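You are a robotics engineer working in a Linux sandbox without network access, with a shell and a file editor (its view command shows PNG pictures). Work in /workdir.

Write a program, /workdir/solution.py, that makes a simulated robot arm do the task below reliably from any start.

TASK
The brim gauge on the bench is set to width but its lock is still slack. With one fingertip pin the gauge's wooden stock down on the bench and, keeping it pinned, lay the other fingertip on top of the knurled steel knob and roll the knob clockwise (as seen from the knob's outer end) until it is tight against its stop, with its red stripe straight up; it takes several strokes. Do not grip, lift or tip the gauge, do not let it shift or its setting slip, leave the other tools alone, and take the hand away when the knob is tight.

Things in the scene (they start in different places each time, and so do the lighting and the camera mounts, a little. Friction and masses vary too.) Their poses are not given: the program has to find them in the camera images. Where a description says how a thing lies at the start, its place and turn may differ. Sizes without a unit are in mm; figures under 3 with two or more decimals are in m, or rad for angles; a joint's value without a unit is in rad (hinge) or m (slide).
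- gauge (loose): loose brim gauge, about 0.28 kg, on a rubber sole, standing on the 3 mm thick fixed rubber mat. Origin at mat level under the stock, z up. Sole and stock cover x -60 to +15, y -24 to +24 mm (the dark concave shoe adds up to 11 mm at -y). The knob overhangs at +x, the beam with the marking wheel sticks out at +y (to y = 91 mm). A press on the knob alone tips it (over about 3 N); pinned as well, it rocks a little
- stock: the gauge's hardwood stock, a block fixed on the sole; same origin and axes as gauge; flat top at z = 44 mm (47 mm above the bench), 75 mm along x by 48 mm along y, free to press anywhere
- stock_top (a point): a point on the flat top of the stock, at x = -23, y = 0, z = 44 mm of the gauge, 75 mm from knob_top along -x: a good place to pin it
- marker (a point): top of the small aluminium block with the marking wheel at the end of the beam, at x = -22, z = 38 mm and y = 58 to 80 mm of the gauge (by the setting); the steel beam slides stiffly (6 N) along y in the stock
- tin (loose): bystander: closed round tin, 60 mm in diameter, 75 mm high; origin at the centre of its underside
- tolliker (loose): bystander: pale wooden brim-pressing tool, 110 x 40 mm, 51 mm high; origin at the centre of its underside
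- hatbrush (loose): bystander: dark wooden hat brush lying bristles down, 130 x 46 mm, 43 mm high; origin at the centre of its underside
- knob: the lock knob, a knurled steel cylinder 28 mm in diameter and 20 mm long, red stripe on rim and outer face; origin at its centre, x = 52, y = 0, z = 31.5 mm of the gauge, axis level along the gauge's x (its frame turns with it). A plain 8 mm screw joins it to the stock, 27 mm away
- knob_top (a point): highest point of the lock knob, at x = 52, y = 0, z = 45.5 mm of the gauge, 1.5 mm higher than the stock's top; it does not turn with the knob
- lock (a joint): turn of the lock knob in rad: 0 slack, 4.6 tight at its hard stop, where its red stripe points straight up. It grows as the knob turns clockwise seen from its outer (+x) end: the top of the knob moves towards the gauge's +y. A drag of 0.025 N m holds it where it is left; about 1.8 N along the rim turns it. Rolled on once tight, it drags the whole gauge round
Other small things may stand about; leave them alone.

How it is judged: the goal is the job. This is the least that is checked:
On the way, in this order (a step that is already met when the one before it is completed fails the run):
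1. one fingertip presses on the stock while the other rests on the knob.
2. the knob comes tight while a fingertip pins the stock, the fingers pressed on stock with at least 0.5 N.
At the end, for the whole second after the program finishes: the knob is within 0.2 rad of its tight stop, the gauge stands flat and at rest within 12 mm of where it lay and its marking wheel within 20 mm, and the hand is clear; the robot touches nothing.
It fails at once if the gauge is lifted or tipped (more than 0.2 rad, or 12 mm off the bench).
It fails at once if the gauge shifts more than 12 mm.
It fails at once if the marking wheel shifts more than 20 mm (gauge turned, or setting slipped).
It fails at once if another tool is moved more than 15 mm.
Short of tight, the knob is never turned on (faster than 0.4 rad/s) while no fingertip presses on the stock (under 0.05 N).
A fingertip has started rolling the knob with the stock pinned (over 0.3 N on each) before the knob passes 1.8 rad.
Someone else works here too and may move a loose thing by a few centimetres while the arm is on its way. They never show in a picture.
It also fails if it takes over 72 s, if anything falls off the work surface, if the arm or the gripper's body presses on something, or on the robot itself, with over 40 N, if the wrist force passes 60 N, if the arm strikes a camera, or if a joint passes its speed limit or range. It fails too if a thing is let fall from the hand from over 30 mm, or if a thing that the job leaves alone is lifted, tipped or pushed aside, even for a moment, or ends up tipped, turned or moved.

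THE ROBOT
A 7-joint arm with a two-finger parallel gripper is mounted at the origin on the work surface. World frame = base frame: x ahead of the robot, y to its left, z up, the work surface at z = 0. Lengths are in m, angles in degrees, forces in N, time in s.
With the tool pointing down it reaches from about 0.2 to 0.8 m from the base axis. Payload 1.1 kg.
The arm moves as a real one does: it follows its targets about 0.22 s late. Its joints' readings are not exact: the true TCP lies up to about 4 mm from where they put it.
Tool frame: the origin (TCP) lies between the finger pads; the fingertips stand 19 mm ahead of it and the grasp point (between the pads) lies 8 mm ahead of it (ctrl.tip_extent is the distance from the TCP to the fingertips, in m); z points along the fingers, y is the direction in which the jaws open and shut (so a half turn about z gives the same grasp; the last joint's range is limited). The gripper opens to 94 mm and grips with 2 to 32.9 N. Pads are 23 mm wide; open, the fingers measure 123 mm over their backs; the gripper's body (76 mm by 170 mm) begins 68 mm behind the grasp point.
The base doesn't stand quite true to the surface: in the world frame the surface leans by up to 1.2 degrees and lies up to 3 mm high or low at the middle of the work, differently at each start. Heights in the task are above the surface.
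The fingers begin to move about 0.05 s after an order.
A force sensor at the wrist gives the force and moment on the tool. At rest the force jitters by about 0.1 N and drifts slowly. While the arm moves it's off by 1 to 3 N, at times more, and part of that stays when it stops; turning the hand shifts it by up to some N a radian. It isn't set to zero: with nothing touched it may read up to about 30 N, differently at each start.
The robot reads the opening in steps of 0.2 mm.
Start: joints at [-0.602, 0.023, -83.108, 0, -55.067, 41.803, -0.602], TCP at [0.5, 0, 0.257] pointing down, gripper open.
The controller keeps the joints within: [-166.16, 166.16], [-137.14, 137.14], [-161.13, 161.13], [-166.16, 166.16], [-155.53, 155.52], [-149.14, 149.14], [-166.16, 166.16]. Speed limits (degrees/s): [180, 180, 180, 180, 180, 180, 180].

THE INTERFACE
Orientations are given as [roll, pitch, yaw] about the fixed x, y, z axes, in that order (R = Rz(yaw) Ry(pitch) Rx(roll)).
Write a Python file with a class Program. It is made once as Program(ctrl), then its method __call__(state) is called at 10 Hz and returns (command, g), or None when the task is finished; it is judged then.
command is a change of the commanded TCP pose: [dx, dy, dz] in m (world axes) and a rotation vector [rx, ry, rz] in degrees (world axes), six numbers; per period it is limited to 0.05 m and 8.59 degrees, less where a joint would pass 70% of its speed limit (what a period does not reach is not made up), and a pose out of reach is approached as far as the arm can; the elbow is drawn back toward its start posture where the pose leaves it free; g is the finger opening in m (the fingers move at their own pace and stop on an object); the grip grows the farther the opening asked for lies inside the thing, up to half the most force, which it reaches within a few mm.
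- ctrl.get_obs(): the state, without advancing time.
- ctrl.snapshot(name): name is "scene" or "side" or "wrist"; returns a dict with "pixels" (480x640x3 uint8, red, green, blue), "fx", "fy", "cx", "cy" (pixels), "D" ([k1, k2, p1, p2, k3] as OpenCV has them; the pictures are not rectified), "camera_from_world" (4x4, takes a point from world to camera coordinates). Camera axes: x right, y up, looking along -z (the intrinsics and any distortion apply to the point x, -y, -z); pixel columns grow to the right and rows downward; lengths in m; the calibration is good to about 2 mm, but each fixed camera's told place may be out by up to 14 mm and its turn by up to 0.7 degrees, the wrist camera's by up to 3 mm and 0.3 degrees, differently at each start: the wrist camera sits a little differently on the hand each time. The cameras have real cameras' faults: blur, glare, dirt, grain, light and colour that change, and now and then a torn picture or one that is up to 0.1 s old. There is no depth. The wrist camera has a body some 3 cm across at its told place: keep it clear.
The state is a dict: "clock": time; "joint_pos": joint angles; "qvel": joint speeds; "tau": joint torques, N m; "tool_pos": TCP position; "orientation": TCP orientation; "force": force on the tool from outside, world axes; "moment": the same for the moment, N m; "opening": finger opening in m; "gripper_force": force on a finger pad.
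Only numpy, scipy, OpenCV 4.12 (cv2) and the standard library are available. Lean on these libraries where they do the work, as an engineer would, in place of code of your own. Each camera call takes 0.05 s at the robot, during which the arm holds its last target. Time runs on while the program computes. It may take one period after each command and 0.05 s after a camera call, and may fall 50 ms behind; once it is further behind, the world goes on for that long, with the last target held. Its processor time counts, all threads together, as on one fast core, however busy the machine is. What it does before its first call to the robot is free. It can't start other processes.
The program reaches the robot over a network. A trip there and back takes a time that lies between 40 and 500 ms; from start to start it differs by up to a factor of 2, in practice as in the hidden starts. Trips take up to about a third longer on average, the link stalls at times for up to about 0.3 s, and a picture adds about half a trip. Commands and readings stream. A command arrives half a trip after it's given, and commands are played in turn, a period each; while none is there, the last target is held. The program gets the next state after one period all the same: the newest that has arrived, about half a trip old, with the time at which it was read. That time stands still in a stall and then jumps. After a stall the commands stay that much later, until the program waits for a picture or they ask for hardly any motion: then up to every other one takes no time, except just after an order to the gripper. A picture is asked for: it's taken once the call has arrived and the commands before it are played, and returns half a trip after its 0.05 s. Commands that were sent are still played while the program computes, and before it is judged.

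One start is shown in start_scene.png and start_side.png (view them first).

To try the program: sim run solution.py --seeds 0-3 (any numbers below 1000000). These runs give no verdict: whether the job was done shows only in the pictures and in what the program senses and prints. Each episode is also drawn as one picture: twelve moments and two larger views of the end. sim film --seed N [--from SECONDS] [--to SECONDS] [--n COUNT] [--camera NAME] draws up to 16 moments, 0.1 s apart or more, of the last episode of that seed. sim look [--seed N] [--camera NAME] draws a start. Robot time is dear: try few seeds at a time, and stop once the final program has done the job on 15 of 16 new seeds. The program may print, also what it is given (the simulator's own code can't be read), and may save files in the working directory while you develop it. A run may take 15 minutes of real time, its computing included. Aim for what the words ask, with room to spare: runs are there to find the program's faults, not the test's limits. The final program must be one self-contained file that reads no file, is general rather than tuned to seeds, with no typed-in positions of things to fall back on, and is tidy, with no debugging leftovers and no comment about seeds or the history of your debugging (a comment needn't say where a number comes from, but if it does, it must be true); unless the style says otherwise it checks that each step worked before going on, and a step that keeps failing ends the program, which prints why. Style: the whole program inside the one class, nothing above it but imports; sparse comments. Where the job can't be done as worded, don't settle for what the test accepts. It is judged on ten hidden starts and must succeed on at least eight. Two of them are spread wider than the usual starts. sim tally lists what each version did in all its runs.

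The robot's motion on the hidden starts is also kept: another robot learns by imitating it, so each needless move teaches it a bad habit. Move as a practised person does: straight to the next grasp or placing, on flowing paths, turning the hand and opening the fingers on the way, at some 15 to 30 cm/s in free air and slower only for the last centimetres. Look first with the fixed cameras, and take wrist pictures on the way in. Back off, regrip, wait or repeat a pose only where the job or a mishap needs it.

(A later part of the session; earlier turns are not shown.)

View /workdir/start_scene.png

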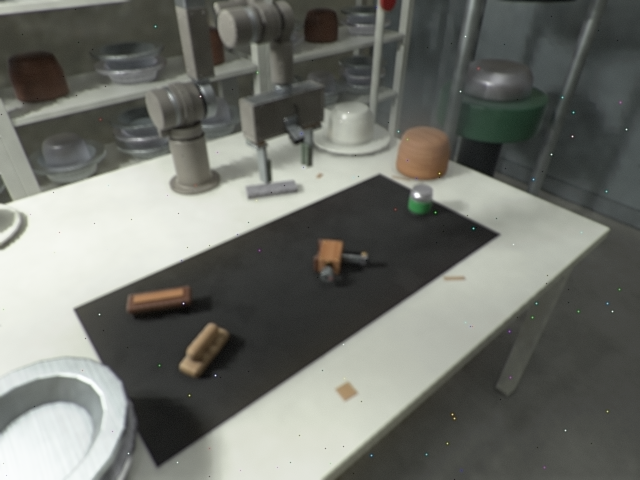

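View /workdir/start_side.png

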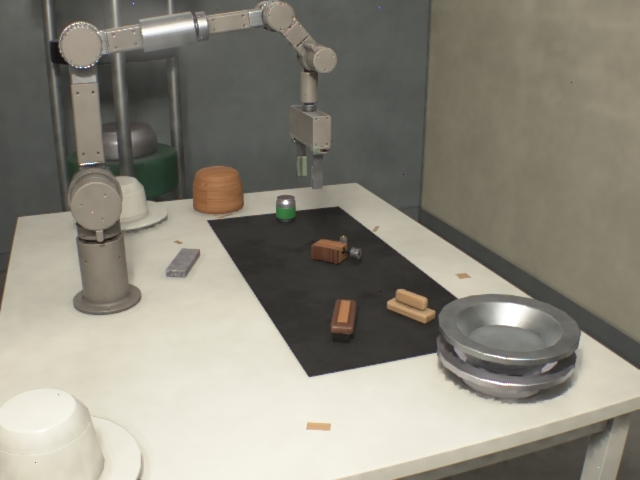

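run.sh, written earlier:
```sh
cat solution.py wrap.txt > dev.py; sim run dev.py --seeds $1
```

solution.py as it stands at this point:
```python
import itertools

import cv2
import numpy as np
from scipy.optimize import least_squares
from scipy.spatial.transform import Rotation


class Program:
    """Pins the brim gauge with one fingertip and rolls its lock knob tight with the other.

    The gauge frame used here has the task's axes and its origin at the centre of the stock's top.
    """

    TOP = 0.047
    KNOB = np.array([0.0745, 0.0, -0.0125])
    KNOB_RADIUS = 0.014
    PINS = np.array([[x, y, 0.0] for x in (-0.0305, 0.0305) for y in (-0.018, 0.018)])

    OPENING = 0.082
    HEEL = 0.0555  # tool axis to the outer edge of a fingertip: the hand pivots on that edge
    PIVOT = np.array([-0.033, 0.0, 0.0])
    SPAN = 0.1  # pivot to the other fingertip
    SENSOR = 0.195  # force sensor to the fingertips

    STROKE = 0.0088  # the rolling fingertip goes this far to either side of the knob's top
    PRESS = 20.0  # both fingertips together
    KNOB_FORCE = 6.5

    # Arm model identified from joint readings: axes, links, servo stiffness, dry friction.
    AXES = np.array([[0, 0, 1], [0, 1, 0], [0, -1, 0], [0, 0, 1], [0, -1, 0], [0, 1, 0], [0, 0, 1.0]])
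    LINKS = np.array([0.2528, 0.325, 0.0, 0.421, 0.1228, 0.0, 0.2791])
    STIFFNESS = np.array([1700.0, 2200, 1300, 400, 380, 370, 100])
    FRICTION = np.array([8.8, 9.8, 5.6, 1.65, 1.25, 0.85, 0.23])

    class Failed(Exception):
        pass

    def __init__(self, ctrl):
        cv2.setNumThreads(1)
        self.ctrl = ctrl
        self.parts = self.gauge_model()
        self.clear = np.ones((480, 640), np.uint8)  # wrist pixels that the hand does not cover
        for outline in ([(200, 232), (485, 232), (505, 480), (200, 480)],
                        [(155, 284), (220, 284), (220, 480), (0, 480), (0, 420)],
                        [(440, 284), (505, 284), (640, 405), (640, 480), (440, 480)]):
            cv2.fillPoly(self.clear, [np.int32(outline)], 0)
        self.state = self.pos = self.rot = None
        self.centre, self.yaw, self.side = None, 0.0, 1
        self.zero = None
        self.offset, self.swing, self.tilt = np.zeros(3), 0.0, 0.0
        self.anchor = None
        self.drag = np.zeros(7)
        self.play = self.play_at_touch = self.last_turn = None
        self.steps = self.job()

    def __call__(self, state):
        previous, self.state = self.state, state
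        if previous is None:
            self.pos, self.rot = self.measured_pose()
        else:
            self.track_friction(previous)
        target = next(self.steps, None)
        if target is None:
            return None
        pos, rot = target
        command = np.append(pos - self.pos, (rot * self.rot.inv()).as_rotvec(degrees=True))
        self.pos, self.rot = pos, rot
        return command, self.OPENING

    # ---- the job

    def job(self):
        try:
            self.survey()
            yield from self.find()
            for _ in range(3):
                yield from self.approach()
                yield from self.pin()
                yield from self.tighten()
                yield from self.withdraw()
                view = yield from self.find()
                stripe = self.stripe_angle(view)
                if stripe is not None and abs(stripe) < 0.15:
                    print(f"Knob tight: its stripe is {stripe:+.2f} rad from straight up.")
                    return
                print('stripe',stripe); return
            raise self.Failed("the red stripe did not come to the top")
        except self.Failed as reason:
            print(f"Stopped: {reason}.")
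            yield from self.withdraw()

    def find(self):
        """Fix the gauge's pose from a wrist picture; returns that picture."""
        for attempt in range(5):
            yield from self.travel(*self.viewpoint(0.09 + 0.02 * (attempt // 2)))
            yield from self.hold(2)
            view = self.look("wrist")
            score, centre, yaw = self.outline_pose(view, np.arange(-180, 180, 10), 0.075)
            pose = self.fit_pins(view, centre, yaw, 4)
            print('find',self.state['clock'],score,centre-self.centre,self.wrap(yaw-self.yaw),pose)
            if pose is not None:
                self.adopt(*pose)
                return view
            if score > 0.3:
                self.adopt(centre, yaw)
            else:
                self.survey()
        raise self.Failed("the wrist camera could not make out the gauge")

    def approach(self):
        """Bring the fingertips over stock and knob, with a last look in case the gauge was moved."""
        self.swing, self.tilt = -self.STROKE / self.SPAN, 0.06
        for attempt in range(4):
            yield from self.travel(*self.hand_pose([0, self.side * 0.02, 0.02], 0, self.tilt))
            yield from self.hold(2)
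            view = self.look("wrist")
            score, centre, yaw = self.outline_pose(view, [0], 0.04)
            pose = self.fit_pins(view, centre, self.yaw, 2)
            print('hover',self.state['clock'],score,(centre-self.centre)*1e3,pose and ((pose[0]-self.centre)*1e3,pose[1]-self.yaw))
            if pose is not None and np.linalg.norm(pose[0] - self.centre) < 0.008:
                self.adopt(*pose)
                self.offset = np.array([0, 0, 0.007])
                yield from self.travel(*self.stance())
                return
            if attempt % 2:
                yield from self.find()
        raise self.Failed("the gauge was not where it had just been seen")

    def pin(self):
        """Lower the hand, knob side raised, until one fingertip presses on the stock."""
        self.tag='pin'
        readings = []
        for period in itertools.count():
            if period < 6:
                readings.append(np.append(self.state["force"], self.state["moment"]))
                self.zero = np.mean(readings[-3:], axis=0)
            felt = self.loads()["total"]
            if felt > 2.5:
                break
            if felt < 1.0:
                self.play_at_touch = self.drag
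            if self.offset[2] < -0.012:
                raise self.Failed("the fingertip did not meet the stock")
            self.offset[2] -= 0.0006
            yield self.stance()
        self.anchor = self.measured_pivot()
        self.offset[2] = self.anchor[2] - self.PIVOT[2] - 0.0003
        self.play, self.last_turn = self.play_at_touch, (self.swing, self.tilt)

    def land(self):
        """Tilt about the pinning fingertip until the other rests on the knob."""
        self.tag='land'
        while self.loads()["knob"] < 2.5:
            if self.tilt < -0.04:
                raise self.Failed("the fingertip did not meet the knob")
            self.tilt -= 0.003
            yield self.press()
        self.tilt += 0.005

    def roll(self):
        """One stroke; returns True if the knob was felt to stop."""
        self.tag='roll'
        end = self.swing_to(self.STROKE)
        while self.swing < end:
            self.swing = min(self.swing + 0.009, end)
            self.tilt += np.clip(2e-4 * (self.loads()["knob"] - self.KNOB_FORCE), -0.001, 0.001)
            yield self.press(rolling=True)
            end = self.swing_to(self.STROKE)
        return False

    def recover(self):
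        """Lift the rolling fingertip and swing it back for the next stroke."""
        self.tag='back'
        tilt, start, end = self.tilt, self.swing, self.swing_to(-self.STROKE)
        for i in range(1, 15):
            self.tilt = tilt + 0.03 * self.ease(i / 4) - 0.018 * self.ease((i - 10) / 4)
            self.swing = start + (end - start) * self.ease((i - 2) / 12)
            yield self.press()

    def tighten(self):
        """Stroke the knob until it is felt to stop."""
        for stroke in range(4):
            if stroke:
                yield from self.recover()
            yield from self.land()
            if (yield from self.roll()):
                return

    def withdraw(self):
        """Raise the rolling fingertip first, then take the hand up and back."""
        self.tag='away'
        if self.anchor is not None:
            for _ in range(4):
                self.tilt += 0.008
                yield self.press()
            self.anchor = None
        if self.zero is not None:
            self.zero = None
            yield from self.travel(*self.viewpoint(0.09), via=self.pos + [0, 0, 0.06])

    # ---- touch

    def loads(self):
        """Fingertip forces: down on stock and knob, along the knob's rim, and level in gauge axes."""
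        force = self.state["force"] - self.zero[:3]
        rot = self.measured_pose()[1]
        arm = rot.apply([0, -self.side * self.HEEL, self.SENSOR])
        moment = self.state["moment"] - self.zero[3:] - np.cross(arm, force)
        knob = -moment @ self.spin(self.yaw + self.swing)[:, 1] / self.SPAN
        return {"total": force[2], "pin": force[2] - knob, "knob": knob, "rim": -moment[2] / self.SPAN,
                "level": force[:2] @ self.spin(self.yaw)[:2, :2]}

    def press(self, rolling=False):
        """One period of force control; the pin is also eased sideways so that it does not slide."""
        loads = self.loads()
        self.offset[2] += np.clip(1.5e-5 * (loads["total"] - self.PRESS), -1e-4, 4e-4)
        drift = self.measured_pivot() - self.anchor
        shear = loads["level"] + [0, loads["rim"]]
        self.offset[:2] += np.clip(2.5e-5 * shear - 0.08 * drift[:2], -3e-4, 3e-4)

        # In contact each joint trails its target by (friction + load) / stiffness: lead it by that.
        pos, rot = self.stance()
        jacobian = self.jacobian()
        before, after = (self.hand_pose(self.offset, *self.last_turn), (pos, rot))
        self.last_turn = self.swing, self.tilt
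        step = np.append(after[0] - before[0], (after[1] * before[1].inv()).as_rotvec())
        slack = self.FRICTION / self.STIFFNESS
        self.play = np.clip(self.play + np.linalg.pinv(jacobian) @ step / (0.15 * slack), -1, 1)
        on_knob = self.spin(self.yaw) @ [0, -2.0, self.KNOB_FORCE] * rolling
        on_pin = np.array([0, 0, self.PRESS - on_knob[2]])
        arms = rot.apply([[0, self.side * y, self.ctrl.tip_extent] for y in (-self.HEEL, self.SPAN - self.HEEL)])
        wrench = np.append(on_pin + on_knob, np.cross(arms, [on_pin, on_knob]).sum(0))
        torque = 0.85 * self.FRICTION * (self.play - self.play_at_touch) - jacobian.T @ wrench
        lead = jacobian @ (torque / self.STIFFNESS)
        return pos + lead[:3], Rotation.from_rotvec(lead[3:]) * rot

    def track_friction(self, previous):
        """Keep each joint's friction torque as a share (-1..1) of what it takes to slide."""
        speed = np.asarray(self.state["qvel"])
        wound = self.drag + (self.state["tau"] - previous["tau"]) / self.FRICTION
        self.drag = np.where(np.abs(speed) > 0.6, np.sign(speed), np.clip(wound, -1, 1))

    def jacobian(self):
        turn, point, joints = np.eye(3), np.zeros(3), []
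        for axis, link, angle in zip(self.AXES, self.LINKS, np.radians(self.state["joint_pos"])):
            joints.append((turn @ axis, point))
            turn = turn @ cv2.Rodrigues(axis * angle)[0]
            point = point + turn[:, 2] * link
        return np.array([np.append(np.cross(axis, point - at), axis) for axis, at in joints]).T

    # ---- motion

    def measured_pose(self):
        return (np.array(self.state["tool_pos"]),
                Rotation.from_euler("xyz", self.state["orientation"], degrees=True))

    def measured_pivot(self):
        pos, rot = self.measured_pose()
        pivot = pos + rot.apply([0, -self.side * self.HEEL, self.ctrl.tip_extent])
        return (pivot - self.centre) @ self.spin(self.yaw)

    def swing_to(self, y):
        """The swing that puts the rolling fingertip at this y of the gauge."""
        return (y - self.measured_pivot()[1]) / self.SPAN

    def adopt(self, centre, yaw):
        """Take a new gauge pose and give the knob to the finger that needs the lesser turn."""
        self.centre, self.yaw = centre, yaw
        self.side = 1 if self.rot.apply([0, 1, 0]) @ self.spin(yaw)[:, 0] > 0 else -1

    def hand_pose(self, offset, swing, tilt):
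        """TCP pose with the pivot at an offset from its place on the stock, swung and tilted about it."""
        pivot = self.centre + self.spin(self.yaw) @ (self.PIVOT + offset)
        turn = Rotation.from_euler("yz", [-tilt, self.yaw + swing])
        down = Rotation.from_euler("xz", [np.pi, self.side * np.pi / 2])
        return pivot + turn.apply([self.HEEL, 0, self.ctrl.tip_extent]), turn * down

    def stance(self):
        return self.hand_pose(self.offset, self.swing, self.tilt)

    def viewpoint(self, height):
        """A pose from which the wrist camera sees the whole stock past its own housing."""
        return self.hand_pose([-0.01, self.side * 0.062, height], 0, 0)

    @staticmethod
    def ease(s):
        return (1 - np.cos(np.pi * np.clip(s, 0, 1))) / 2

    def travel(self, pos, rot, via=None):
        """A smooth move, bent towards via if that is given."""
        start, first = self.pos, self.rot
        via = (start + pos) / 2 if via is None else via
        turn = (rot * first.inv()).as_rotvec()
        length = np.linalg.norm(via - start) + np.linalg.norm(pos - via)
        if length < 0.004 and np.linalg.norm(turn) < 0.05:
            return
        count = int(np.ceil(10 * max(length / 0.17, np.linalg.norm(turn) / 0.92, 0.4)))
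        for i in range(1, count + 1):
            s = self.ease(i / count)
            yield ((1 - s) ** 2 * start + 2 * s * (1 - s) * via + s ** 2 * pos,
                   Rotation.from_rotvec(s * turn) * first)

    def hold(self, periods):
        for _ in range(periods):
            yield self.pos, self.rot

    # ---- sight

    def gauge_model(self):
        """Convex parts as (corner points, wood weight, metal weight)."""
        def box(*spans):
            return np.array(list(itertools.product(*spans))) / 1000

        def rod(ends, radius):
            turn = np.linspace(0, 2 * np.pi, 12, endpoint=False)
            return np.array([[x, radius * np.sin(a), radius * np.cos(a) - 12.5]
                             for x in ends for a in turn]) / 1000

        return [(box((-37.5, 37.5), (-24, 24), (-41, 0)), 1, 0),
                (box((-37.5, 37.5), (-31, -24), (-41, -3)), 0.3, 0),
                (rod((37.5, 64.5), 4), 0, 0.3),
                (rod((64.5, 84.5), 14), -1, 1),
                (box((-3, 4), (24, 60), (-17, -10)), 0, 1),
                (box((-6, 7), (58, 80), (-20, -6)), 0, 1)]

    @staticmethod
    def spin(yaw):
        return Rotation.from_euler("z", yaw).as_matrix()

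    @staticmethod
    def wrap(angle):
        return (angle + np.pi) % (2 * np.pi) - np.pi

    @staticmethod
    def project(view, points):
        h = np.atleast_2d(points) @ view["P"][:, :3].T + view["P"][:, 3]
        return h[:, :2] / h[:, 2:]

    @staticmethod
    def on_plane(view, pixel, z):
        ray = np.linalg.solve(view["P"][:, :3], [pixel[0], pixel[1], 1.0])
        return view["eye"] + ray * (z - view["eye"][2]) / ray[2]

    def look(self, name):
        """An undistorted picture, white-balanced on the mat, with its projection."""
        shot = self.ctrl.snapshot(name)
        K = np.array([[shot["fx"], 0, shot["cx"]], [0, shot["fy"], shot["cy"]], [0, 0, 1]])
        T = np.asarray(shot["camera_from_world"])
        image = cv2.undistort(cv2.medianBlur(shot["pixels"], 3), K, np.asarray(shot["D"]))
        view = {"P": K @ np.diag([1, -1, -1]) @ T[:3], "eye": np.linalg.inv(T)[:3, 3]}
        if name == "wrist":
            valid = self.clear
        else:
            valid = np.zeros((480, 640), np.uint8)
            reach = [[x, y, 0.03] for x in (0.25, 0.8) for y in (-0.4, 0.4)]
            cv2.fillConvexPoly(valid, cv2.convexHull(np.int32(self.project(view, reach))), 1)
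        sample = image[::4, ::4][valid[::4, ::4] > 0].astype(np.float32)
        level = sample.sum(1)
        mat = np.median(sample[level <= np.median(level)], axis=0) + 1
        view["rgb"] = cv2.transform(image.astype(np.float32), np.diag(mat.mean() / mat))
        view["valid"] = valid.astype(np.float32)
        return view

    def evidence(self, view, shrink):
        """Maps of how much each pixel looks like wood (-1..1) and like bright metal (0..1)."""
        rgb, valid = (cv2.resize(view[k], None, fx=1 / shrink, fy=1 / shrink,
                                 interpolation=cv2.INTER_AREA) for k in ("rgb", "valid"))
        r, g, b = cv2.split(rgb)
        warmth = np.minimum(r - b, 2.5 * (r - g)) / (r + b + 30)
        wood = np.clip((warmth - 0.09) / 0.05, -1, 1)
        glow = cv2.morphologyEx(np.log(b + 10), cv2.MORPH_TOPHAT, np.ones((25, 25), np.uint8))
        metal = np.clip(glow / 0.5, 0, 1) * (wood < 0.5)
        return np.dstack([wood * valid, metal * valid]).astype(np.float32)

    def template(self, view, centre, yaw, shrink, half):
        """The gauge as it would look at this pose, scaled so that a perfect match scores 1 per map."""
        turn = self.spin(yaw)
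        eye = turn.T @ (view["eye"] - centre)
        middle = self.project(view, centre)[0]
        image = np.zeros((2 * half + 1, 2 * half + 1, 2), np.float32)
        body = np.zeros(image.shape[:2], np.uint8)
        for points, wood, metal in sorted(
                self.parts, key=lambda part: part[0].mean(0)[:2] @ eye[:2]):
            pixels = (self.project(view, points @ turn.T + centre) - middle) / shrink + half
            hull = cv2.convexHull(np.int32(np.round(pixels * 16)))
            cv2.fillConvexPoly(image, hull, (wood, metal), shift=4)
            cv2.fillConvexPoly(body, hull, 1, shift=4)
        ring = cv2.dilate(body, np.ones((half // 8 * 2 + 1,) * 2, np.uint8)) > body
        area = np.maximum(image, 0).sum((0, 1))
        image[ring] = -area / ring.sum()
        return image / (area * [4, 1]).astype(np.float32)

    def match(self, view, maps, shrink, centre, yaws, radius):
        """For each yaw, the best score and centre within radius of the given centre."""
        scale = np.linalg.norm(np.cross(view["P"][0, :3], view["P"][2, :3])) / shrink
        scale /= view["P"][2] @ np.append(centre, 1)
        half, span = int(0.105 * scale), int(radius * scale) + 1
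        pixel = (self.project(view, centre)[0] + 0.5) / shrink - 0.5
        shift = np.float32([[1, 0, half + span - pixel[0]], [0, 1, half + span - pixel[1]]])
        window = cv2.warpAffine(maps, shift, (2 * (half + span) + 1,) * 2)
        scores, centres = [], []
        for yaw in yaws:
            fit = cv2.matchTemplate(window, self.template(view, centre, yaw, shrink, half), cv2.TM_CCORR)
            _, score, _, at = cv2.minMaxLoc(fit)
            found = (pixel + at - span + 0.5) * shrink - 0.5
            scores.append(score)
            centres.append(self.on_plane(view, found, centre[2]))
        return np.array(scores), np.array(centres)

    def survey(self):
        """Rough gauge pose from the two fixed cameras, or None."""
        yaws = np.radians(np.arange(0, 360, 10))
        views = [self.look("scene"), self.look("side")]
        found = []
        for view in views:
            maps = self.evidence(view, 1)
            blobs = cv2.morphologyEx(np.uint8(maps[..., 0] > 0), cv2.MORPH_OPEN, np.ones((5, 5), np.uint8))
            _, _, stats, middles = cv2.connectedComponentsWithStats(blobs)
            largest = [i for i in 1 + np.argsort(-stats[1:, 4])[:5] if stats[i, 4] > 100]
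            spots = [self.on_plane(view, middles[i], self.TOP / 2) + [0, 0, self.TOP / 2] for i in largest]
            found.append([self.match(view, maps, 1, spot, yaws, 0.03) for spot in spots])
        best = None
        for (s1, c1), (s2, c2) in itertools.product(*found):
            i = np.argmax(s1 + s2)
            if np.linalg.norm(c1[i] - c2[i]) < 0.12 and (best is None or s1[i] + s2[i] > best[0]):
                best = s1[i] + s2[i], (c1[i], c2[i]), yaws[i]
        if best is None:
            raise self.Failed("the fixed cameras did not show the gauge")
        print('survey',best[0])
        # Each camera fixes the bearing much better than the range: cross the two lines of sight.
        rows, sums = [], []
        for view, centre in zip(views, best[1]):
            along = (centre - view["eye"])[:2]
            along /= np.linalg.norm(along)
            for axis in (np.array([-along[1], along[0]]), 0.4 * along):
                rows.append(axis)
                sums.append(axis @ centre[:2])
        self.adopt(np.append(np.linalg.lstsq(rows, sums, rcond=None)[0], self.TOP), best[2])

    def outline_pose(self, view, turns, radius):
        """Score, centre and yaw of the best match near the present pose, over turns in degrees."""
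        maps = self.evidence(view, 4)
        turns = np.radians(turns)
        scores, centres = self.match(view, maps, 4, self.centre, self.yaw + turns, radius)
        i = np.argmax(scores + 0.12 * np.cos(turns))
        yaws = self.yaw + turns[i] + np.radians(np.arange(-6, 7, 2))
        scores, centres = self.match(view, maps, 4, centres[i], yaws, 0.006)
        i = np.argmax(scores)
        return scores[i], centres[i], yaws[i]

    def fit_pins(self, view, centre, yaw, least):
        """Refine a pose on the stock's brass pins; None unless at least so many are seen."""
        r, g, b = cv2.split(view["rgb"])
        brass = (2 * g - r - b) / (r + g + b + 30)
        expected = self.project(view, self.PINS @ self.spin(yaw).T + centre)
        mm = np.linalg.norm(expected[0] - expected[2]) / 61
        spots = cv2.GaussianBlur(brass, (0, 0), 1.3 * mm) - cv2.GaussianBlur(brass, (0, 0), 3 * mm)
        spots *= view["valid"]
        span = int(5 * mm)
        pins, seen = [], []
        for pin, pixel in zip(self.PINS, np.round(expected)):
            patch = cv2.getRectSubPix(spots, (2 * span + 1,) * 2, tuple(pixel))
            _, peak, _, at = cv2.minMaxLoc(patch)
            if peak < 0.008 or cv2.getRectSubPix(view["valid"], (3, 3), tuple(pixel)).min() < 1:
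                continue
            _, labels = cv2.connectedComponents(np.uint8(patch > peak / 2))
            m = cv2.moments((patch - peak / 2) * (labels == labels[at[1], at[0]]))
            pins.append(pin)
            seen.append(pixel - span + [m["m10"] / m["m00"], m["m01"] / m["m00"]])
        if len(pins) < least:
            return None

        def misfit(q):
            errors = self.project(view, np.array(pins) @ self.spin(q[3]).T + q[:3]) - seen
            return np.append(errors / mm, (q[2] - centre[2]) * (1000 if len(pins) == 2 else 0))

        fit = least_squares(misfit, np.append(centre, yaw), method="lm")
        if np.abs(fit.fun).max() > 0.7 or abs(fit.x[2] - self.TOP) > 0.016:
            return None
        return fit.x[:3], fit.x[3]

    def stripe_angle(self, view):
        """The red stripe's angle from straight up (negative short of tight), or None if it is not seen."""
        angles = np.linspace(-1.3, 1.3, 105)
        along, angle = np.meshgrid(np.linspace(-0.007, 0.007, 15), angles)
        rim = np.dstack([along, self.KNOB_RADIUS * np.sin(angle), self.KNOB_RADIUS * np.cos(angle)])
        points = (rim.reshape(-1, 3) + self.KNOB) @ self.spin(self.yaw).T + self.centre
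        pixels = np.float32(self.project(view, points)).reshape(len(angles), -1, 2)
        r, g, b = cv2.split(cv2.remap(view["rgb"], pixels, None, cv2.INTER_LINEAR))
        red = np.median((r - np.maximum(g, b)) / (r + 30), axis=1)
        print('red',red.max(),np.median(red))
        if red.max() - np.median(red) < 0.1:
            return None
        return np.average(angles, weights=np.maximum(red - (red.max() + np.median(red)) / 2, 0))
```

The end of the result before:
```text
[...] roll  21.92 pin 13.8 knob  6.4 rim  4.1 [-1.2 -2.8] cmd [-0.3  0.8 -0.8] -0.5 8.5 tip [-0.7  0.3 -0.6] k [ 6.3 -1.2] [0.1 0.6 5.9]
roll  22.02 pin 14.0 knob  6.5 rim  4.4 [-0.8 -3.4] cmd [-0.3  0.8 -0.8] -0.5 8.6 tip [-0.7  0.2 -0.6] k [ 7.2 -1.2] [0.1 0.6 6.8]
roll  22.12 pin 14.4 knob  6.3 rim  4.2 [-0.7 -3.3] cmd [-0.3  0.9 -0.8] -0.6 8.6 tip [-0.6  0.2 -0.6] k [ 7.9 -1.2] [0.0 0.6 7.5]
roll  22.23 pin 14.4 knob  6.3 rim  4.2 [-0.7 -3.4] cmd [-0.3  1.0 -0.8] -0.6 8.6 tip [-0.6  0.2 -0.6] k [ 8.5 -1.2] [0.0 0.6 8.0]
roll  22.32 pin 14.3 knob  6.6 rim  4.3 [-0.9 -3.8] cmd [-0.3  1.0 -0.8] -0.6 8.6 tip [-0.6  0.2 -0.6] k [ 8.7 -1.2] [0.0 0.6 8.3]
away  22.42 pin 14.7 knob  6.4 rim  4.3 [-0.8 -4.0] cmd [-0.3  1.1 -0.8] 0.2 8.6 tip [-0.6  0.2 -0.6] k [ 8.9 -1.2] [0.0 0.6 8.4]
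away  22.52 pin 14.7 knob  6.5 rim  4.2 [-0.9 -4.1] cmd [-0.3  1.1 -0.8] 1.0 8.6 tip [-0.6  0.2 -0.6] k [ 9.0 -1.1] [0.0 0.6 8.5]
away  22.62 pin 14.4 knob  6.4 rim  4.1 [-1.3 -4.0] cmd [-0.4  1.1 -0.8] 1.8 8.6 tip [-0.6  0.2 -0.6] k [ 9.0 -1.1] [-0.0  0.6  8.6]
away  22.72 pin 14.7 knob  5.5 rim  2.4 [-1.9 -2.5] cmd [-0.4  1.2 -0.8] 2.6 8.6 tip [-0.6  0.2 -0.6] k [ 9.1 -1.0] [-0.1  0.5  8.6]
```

```bash
cd /workdir; python3 - <<'E'
s=open('solution.py').read()
def between(a,b,new):
    global s
    i=s.index(a);j=s.index(b,i);s=s[:i]+new+s[j:]
def rep(a,b):
    global s
    assert a in s,a
    s=s.replace(a,b)
rep('PRESS = 20.0','PRESS = 22.0');rep('KNOB_FORCE = 6.5','KNOB_FORCE = 7.5\n    STOP_FORCE = 3.9  # felt along the rim; free rolling, with the pin\'s twist, takes under 3 N')
rep('''            self.track_friction(previous)
''','''            self.track_friction(previous)
            if self.zero is not None and state["clock"] <= previous["clock"]:
                return np.zeros(6), self.OPENING  # the link has stalled: do not press on blind
''')
rep('''        self.play = self.play_at_touch = self.last_turn = None
''','''        self.play = self.play_at_touch = None
        self.turns = []  # (swing, tilt) sent in each period of contact
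''')
between('    def job(self)','    def pin(self','''    def job(self):
        try:
            self.survey()
            yield from self.find(0.09)
            for _ in range(3):
                yield from self.approach()
                yield from self.pin()
                yield from self.tighten()
                yield from self.withdraw()
                if (yield from self.stripe_is_up()):
                    print("The knob is tight, its stripe straight up.")
                    return
            raise self.Failed("the red stripe did not come to the top")
        except self.Failed as reason:
            print(f"Stopped: {reason}.")
            if self.anchor is not None:
                yield from self.lift()
            if self.zero is not None:
                yield from self.withdraw()

    def find(self, height):
        """Fix the gauge's pose from a wrist picture; returns that picture."""
        for attempt in range(6):
            yield from self.travel(*self.viewpoint(height + 0.025 * (attempt // 2)))
            yield from self.hold(2)
            view = self.look("wrist")
            score, centre, yaw = self.outline_pose(view, np.arange(-180, 180, 10), 0.075)
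            pose = self.fit_pins(view, centre, yaw, 3)
            print('find',self.state['clock'],round(score,2),(centre-self.centre)*1e3,pose and ((pose[0]-self.centre)*1e3,round(self.wrap(pose[1]-self.yaw),3),pose))
            if pose is not None:
                self.adopt(*pose)
                return view
            if score < 0.3:
                self.survey()
            elif np.linalg.norm(centre - self.centre) > 0.012:
                self.adopt(centre, yaw)
        raise self.Failed("the wrist camera could not make out the gauge")

    def approach(self):
        """Bring the fingertips over stock and knob, with a last look in case the gauge was moved."""
        self.offset, self.swing, self.tilt = np.array([0, 0, 0.007]), -self.STROKE / self.SPAN, 0.06
        for attempt in range(6):
            yield from self.travel(*self.hand_pose([0, self.side * 0.02, 0.02], 0, self.tilt))
            yield from self.hold(2)
            view = self.look("wrist")
            score, centre, _ = self.outline_pose(view, [0], 0.04)
            pose = self.fit_pins(view, centre, self.yaw, 2)
            print('hover',self.state['clock'],round(score,2),(centre-self.centre)*1e3,pose and ((pose[0]-self.centre)*1e3,round(pose[1]-self.yaw,3)))
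            if pose is not None:
                shift = np.linalg.norm(pose[0] - self.centre)
                self.adopt(*pose)
                if shift < 0.006:
                    yield from self.travel(*self.stance())
                    return
            elif attempt % 2:
                yield from self.find(0.09)
        raise self.Failed("the gauge was not where it had just been seen")

''')
rep("self.play, self.last_turn = self.play_at_touch, (self.swing, self.tilt)","self.play, self.turns = self.play_at_touch, [(self.swing, self.tilt)] * 5")
between('    def land(self)','    # ---- touch','''    def tighten(self):
        """Stroke the knob until it is felt to stop, or has had more than its whole travel."""
        yield from self.land(0.003)
        for stroke in range(5):
            begun = len(self.turns)
            stopped = yield from self.roll()
            stopped |= yield from self.lift()
            print('stroke',stroke,stopped,self.state['clock'])
            if stopped or stroke == 4:
                return
            yield from self.swing_back(self.turns[begun + 6][1] + 0.003)
            yield from self.land(0.0012)

    def land(self, rate):
        """Tilt about the pinning fingertip until the other rests on the knob."""
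        self.tag='land'
        while self.loads()["knob"] < 2.8:
            if self.tilt < -0.04:
                raise self.Failed("the fingertip did not meet the knob")
            self.tilt -= rate
            yield self.press()

    def roll(self):
        """One stroke; returns True as soon as the knob is felt to stop."""
        self.tag='roll'
        for swing in np.linspace(self.swing, self.swing_to(self.STROKE), 21)[1:]:
            if self.at_stop():
                return True
            # The force read now answers the tilt sent about four periods ago.
            answered = np.mean([tilt for _, tilt in self.turns[-5:-2]])
            self.swing, self.tilt = swing, answered + 2.8e-4 * (self.loads()["knob"] - self.KNOB_FORCE)
            yield self.press(rolling=True)
        return False

    def lift(self):
        """Raise the rolling fingertip; returns True if the tail of the stroke met the stop."""
        self.tag='lift'
        tilt, stopped = self.tilt, False
        for i in range(1, 5):
            self.tilt = tilt + 0.03 * self.ease(i / 4)
            yield self.press()
            stopped |= self.at_stop()
        return stopped

    def swing_back(self, tilt):
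        """Return the raised fingertip to the start of a stroke, sinking to the given tilt."""
        self.tag='back'
        start, end, raised = self.swing, self.swing_to(-self.STROKE), self.tilt
        for i in range(1, 14):
            self.swing = start + (end - start) * self.ease(i / 11)
            self.tilt = raised + (tilt - raised) * self.ease((i - 6) / 7)
            yield self.press()

    def withdraw(self):
        self.tag='away'
        self.anchor = self.zero = None
        yield from self.travel(*self.viewpoint(0.11), via=self.pos + [0, 0, 0.07])

    def stripe_is_up(self):
        for _ in range(2):
            angle = self.stripe_angle((yield from self.find(0.11)))
            print('stripe',angle)
            if angle is not None and abs(angle) < 0.12:
                return True
        return False

''')
rep('''    def press(self''','''    def at_stop(self):
        """Whether the knob resists; early in a stroke the fingertip may only be climbing its flank."""
        pos, rot = self.measured_pose()
        tip = pos + rot.apply([0, self.side * (self.SPAN - self.HEEL), self.ctrl.tip_extent])
        early = (tip - self.centre) @ self.spin(self.yaw)[:, 1] < -0.005
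        self.rims = [self.rims[-1], self.loads()["rim"]]
        return bool(np.mean(self.rims) > self.STOP_FORCE + 1.5 * early)

    def press(self''')
rep('''        self.turns = []''','''        self.rims = [0.0]
        self.turns = []''')
rep('''        self.tag='roll'
''','''        self.tag='roll'
        self.rims = [0.0]
''')
rep('''        before, after = (self.hand_pose(self.offset, *self.last_turn), (pos, rot))
        self.last_turn = self.swing, self.tilt
        step = np.append(after[0] - before[0], (after[1] * before[1].inv()).as_rotvec())
''','''        last_pos, last_rot = self.hand_pose(self.offset, *self.turns[-1])
        self.turns.append((self.swing, self.tilt))
        step = np.append(pos - last_pos, (rot * last_rot.inv()).as_rotvec())
''')
between('    def survey(self)','    def outline_pose','''    def sightings(self, view, yaws):
        """Scores and centres, by yaw, for each large wooden thing in a fixed camera's picture."""
        maps = self.evidence(view, 1)
        blobs = cv2.morphologyEx(np.uint8(maps[..., 0] > 0), cv2.MORPH_OPEN, np.ones((5, 5), np.uint8))
        _, _, stats, middles = cv2.connectedComponentsWithStats(blobs)
        largest = [i for i in 1 + np.argsort(-stats[1:, 4])[:5] if stats[i, 4] > 100]
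        spots = [self.on_plane(view, middles[i], self.TOP / 2) + [0, 0, self.TOP / 2] for i in largest]
        return [self.match(view, maps, 1, spot, yaws, 0.035) for spot in spots]

    def survey(self):
        """Rough gauge pose from the two fixed cameras; one will do if it is hidden from the other."""
        yaws = np.radians(np.arange(0, 360, 10))
        hidden = np.full(len(yaws), 0.3), [None] * len(yaws)
        for _ in range(3):
            views = [self.look("scene"), self.look("side")]
            options = []
            for pair in itertools.product(*[self.sightings(view, yaws) + [hidden] for view in views]):
                scores = pair[0][0] + pair[1][0]
                i = np.argmax(scores)
                seen = [(view["eye"], centres[i]) for view, (_, centres) in zip(views, pair)
                        if centres[i] is not None]
                if seen and np.linalg.norm(seen[0][1] - seen[-1][1]) < 0.12:
                    options.append((scores[i], yaws[i], seen))
            score, yaw, seen = max(options, key=lambda option: option[0], default=(0, 0, []))
            print('survey',np.sort([o[0] for o in options])[::-1][:4],len(seen))
            if score > 1.05:
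                break
        else:
            raise self.Failed("the fixed cameras did not show the gauge")
        # Each camera fixes the bearing much better than the range: cross the lines of sight.
        rows, sums = [], []
        for eye, centre in seen:
            along = (centre - eye)[:2] / np.linalg.norm((centre - eye)[:2])
            for axis in (np.array([-along[1], along[0]]), 0.4 * along):
                rows.append(axis)
                sums.append(axis @ centre[:2])
        self.adopt(np.append(np.linalg.lstsq(rows, sums, rcond=None)[0], self.TOP), yaw)

''')
rep("        print('red',red.max(),np.median(red))\n","        print('red',red.max()-np.median(red))\n")
open('solution.py','w').write(s)
E
sh run.sh 4-9; python3 show.py 6
```

View /workdir/m.png

```text
seed 4: ran (22.81 s, 0.53 s of it while the program computed)
  peaks (forces smoothed over 0.04 s; joint_speed as a share of its limit): {'wrist_N': 27.38, 'joint_speed': 0.42}
  printed:
    survey [1.8984 1.3012 1.2103 0.8682] 2
    find 1.6417 0.9 [10.2659  0.2949  0.    ] (array([10.7762,  0.1698,  2.2169]), np.float64(0.049), (array([ 0.5419, -0.0045,  0.0492]), np.float64(2.317758800939964)))
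    hover 2.5833 0.6 [3.5599 5.6272 0.    ] (array([ 1.2694,  1.1342, -0.0028]), np.float64(0.0))
    stroke 0 False 9.1417
    stroke 1 False 13.0417
    stroke 2 False 17.0417
    stroke 3 True 20.1417
    find 21.2417 0.68 [0. 0. 0.] (array([-1.7943, -0.9863,  0.1861]), np.float64(0.067), (array([ 0.5413, -0.0043,  0.0494]), np.float64(2.3846337599190086)))
    red 0.49822482
    stripe -0.008451246114402039
    The knob is tight, its stripe straight up.
    id 9225
seed 5: ran (31.23 s, 0.68 s of it while the program computed)
  peaks (forces smoothed over 0.04 s; joint_speed as a share of its limit): {'wrist_N': 30.24, 'joint_speed': 0.23}
  printed:
    survey [1.6519 1.1626 1.1495 1.0227] 2
    find 2.175 0.88 [  7.1601 -15.4295   0.    ] (array([  7.5167, -15.2726,   0.8455]), np.float64(-0.088), (array([0.6585, 0.1216, 0.0478]), np.float64(1.133870432393706)))
    hover 3.2417 0.5 [ 4.526  -1.8834  0.    ] (array([ 1.3075, -0.562 , -0.076 ]), np.float64(0.001))
    stroke 0 False 9.6833
    stroke 1 False 13.4833
    stroke 2 True 16.4833
    find 17.5833 0.86 [-0.  0. -0.] (array([-1.1351,  0.2005,  0.1627]), np.float64(0.028), (array([0.6587, 0.1213, 0.0479]), np.float64(1.1624857895766634)))
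    red 0.0759753
    stripe None
    find 18.05 0.87 [ 0. -0. -0.] (array([ 0.2089, -0.0395,  0.0658]), np.float64(-0.001), (array([0.6589, 0.1212, 0.048 ]), np.float64(1.1615512738140412)))
    red 0.07997013
    stripe None
    hover 19.05 0.49 [3.6886 0.2502 0.    ] (array([0.2131, 0.1191, 0.0429]), np.float64(0.003))
    stroke 0 False 25.3917
    stroke 1 True 28.6917
    find 29.6917 0.8 [ 2.0197 -0.826  -0.    ] (array([ 0.0103, -0.2451, -0.0651]), np.float64(0.014), (array([0.6591, 0.1211, 0.048 ]), np.float64(1.1785088136278845)))
    red 0.53727734
    stripe 0.012461725664486471
    The knob is tight, its stripe straight up.
    id 4083
seed 6: ran (21.77 s, 0.66 s of it while the program computed)
  peaks (forces smoothed over 0.04 s; joint_speed as a share of its limit): {'wrist_N': 30.69, 'joint_speed': 0.42}
  printed:
    survey [1.9841 1.4531 1.131  1.0488] 2
    find 2.3417 0.84 [-6.0398 -6.8896  0.    ] (array([-5.2378, -6.4506,  5.5411]), np.float64(0.081), (array([ 0.6251, -0.0708,  0.0525]), np.float64(0.4299368533898673)))
    hover 3.375 0.5 [ 1.4903 -2.9978  0.    ] (array([ 0.9378, -2.0294, -0.1439]), np.float64(-0.004))
    stroke 0 False 10.7167
    stroke 1 False 14.8167
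    stroke 2 True 19.0083
    find 20.1167 0.72 [-0. -0.  0.] (array([-0.9774,  1.9063, -0.216 ]), np.float64(0.009), (array([ 0.6251, -0.0709,  0.0522]), np.float64(0.43498861895049984)))
    red 0.40482658
    stripe 0.023511168382135815
    The knob is tight, its stripe straight up.
    id 7369
seed 7: ran (23.85 s, 0.66 s of it while the program computed)
  peaks (forces smoothed over 0.04 s; joint_speed as a share of its limit): {'wrist_N': 25.96, 'joint_speed': 0.47}
  printed:
    survey [1.6431 1.2719 1.1801 1.063 ] 2
    find 1.9333 0.88 [12.306  -8.0782 -0.    ] (array([11.3609, -8.3713,  1.6895]), np.float64(0.06), (array([ 0.4849, -0.0282,  0.0487]), np.float64(2.5034956591869735)))
    hover 2.8583 0.51 [2.7687 3.9535 0.    ] (array([0.7871, 0.3588, 0.0639]), np.float64(-0.0))
    stroke 0 False 9.3
    stroke 1 False 13.5917
    stroke 2 False 17.9
    stroke 3 True 21.2
    find 22.3 0.77 [0. 0. 0.] (array([-0.8602, -0.7789,  0.0416]), np.float64(-0.003), (array([ 0.4849, -0.0286,  0.0488]), np.float64(2.500761318337427)))
    red 0.5079618
    stripe 0.01399467231458113
    The knob is tight, its stripe straight up.
    id 775
seed 8: ran (19.74 s, 0.52 s of it while the program computed)
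  peaks (forces smoothed over 0.04 s; joint_speed as a share of its limit): {'wrist_N': 28.08, 'joint_speed': 0.21}
  printed:
    survey [2.2903 1.563  1.3273 0.8847] 2
    find 1.5167 0.94 [-9.3267  7.7788  0.    ] (array([-10.477 ,   8.4771,   1.9838]), np.float64(0.015), (array([ 0.4868, -0.019 ,  0.049 ]), np.float64(1.410884928136053)))
    hover 2.2 0.5 [ 4.8987 -0.6212  0.    ] (array([0.865 , 0.0503, 0.0305]), np.float64(0.003))
    stroke 0 False 9.1417
    stroke 1 False 13.2417
    stroke 2 True 17.0417
    find 18.1417 0.92 [-0.  0. -0.] (array([-0.9708, -0.1235,  0.1203]), np.float64(-0.001), (array([ 0.4867, -0.0191,  0.0491]), np.float64(1.4121957767857274)))
    red 0.50913656
    stripe 0.01539976854759403
    The knob is tight, its stripe straight up.
    id 8670
seed 9: ran (24.3 s, 0.72 s of it while the program computed)
  peaks (forces smoothed over 0.04 s; joint_speed as a share of its limit): {'wrist_N': 26.21, 'joint_speed': 0.46}
  printed:
    survey [1.9942 1.5484 1.0458 1.0277] 2
    find 2.8417 0.92 [16.7499 -8.4593 -0.    ] (array([16.626 , -8.621 ,  1.3886]), np.float64(0.009), (array([ 0.6379, -0.0361,  0.0484]), np.float64(0.009148124874956724)))
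    hover 3.7583 0.56 [ 0.0543  3.3081 -0.    ] (array([ 0.0011, -0.0138, -0.0126]), np.float64(0.0))
    stroke 0 False 10.7
    stroke 1 False 14.8
    stroke 2 False 18.8
    stroke 3 True 21.6
    find 22.6917 0.9 [ 0. -0.  0.] (array([-0.115 ,  0.0675,  0.7299]), np.float64(-0.0), (array([ 0.6378, -0.0361,  0.0491]), np.float64(0.009393480079312611)))
    red 0.44728827
    stripe -0.006839987068593439
    The knob is tight, its stripe straight up.
    id 7198
seed 4 drawn, picture: /workdir/pics/film_26_4.png
seed 5 drawn, picture: /workdir/pics/film_26_5.png
seed 6 drawn, picture: /workdir/pics/film_26_6.png
seed 7 drawn, picture: /workdir/pics/film_26_7.png
seed 8 drawn, picture: /workdir/pics/film_26_8.png
seed 9 drawn, picture: /workdir/pics/film_26_9.png
6 run
```

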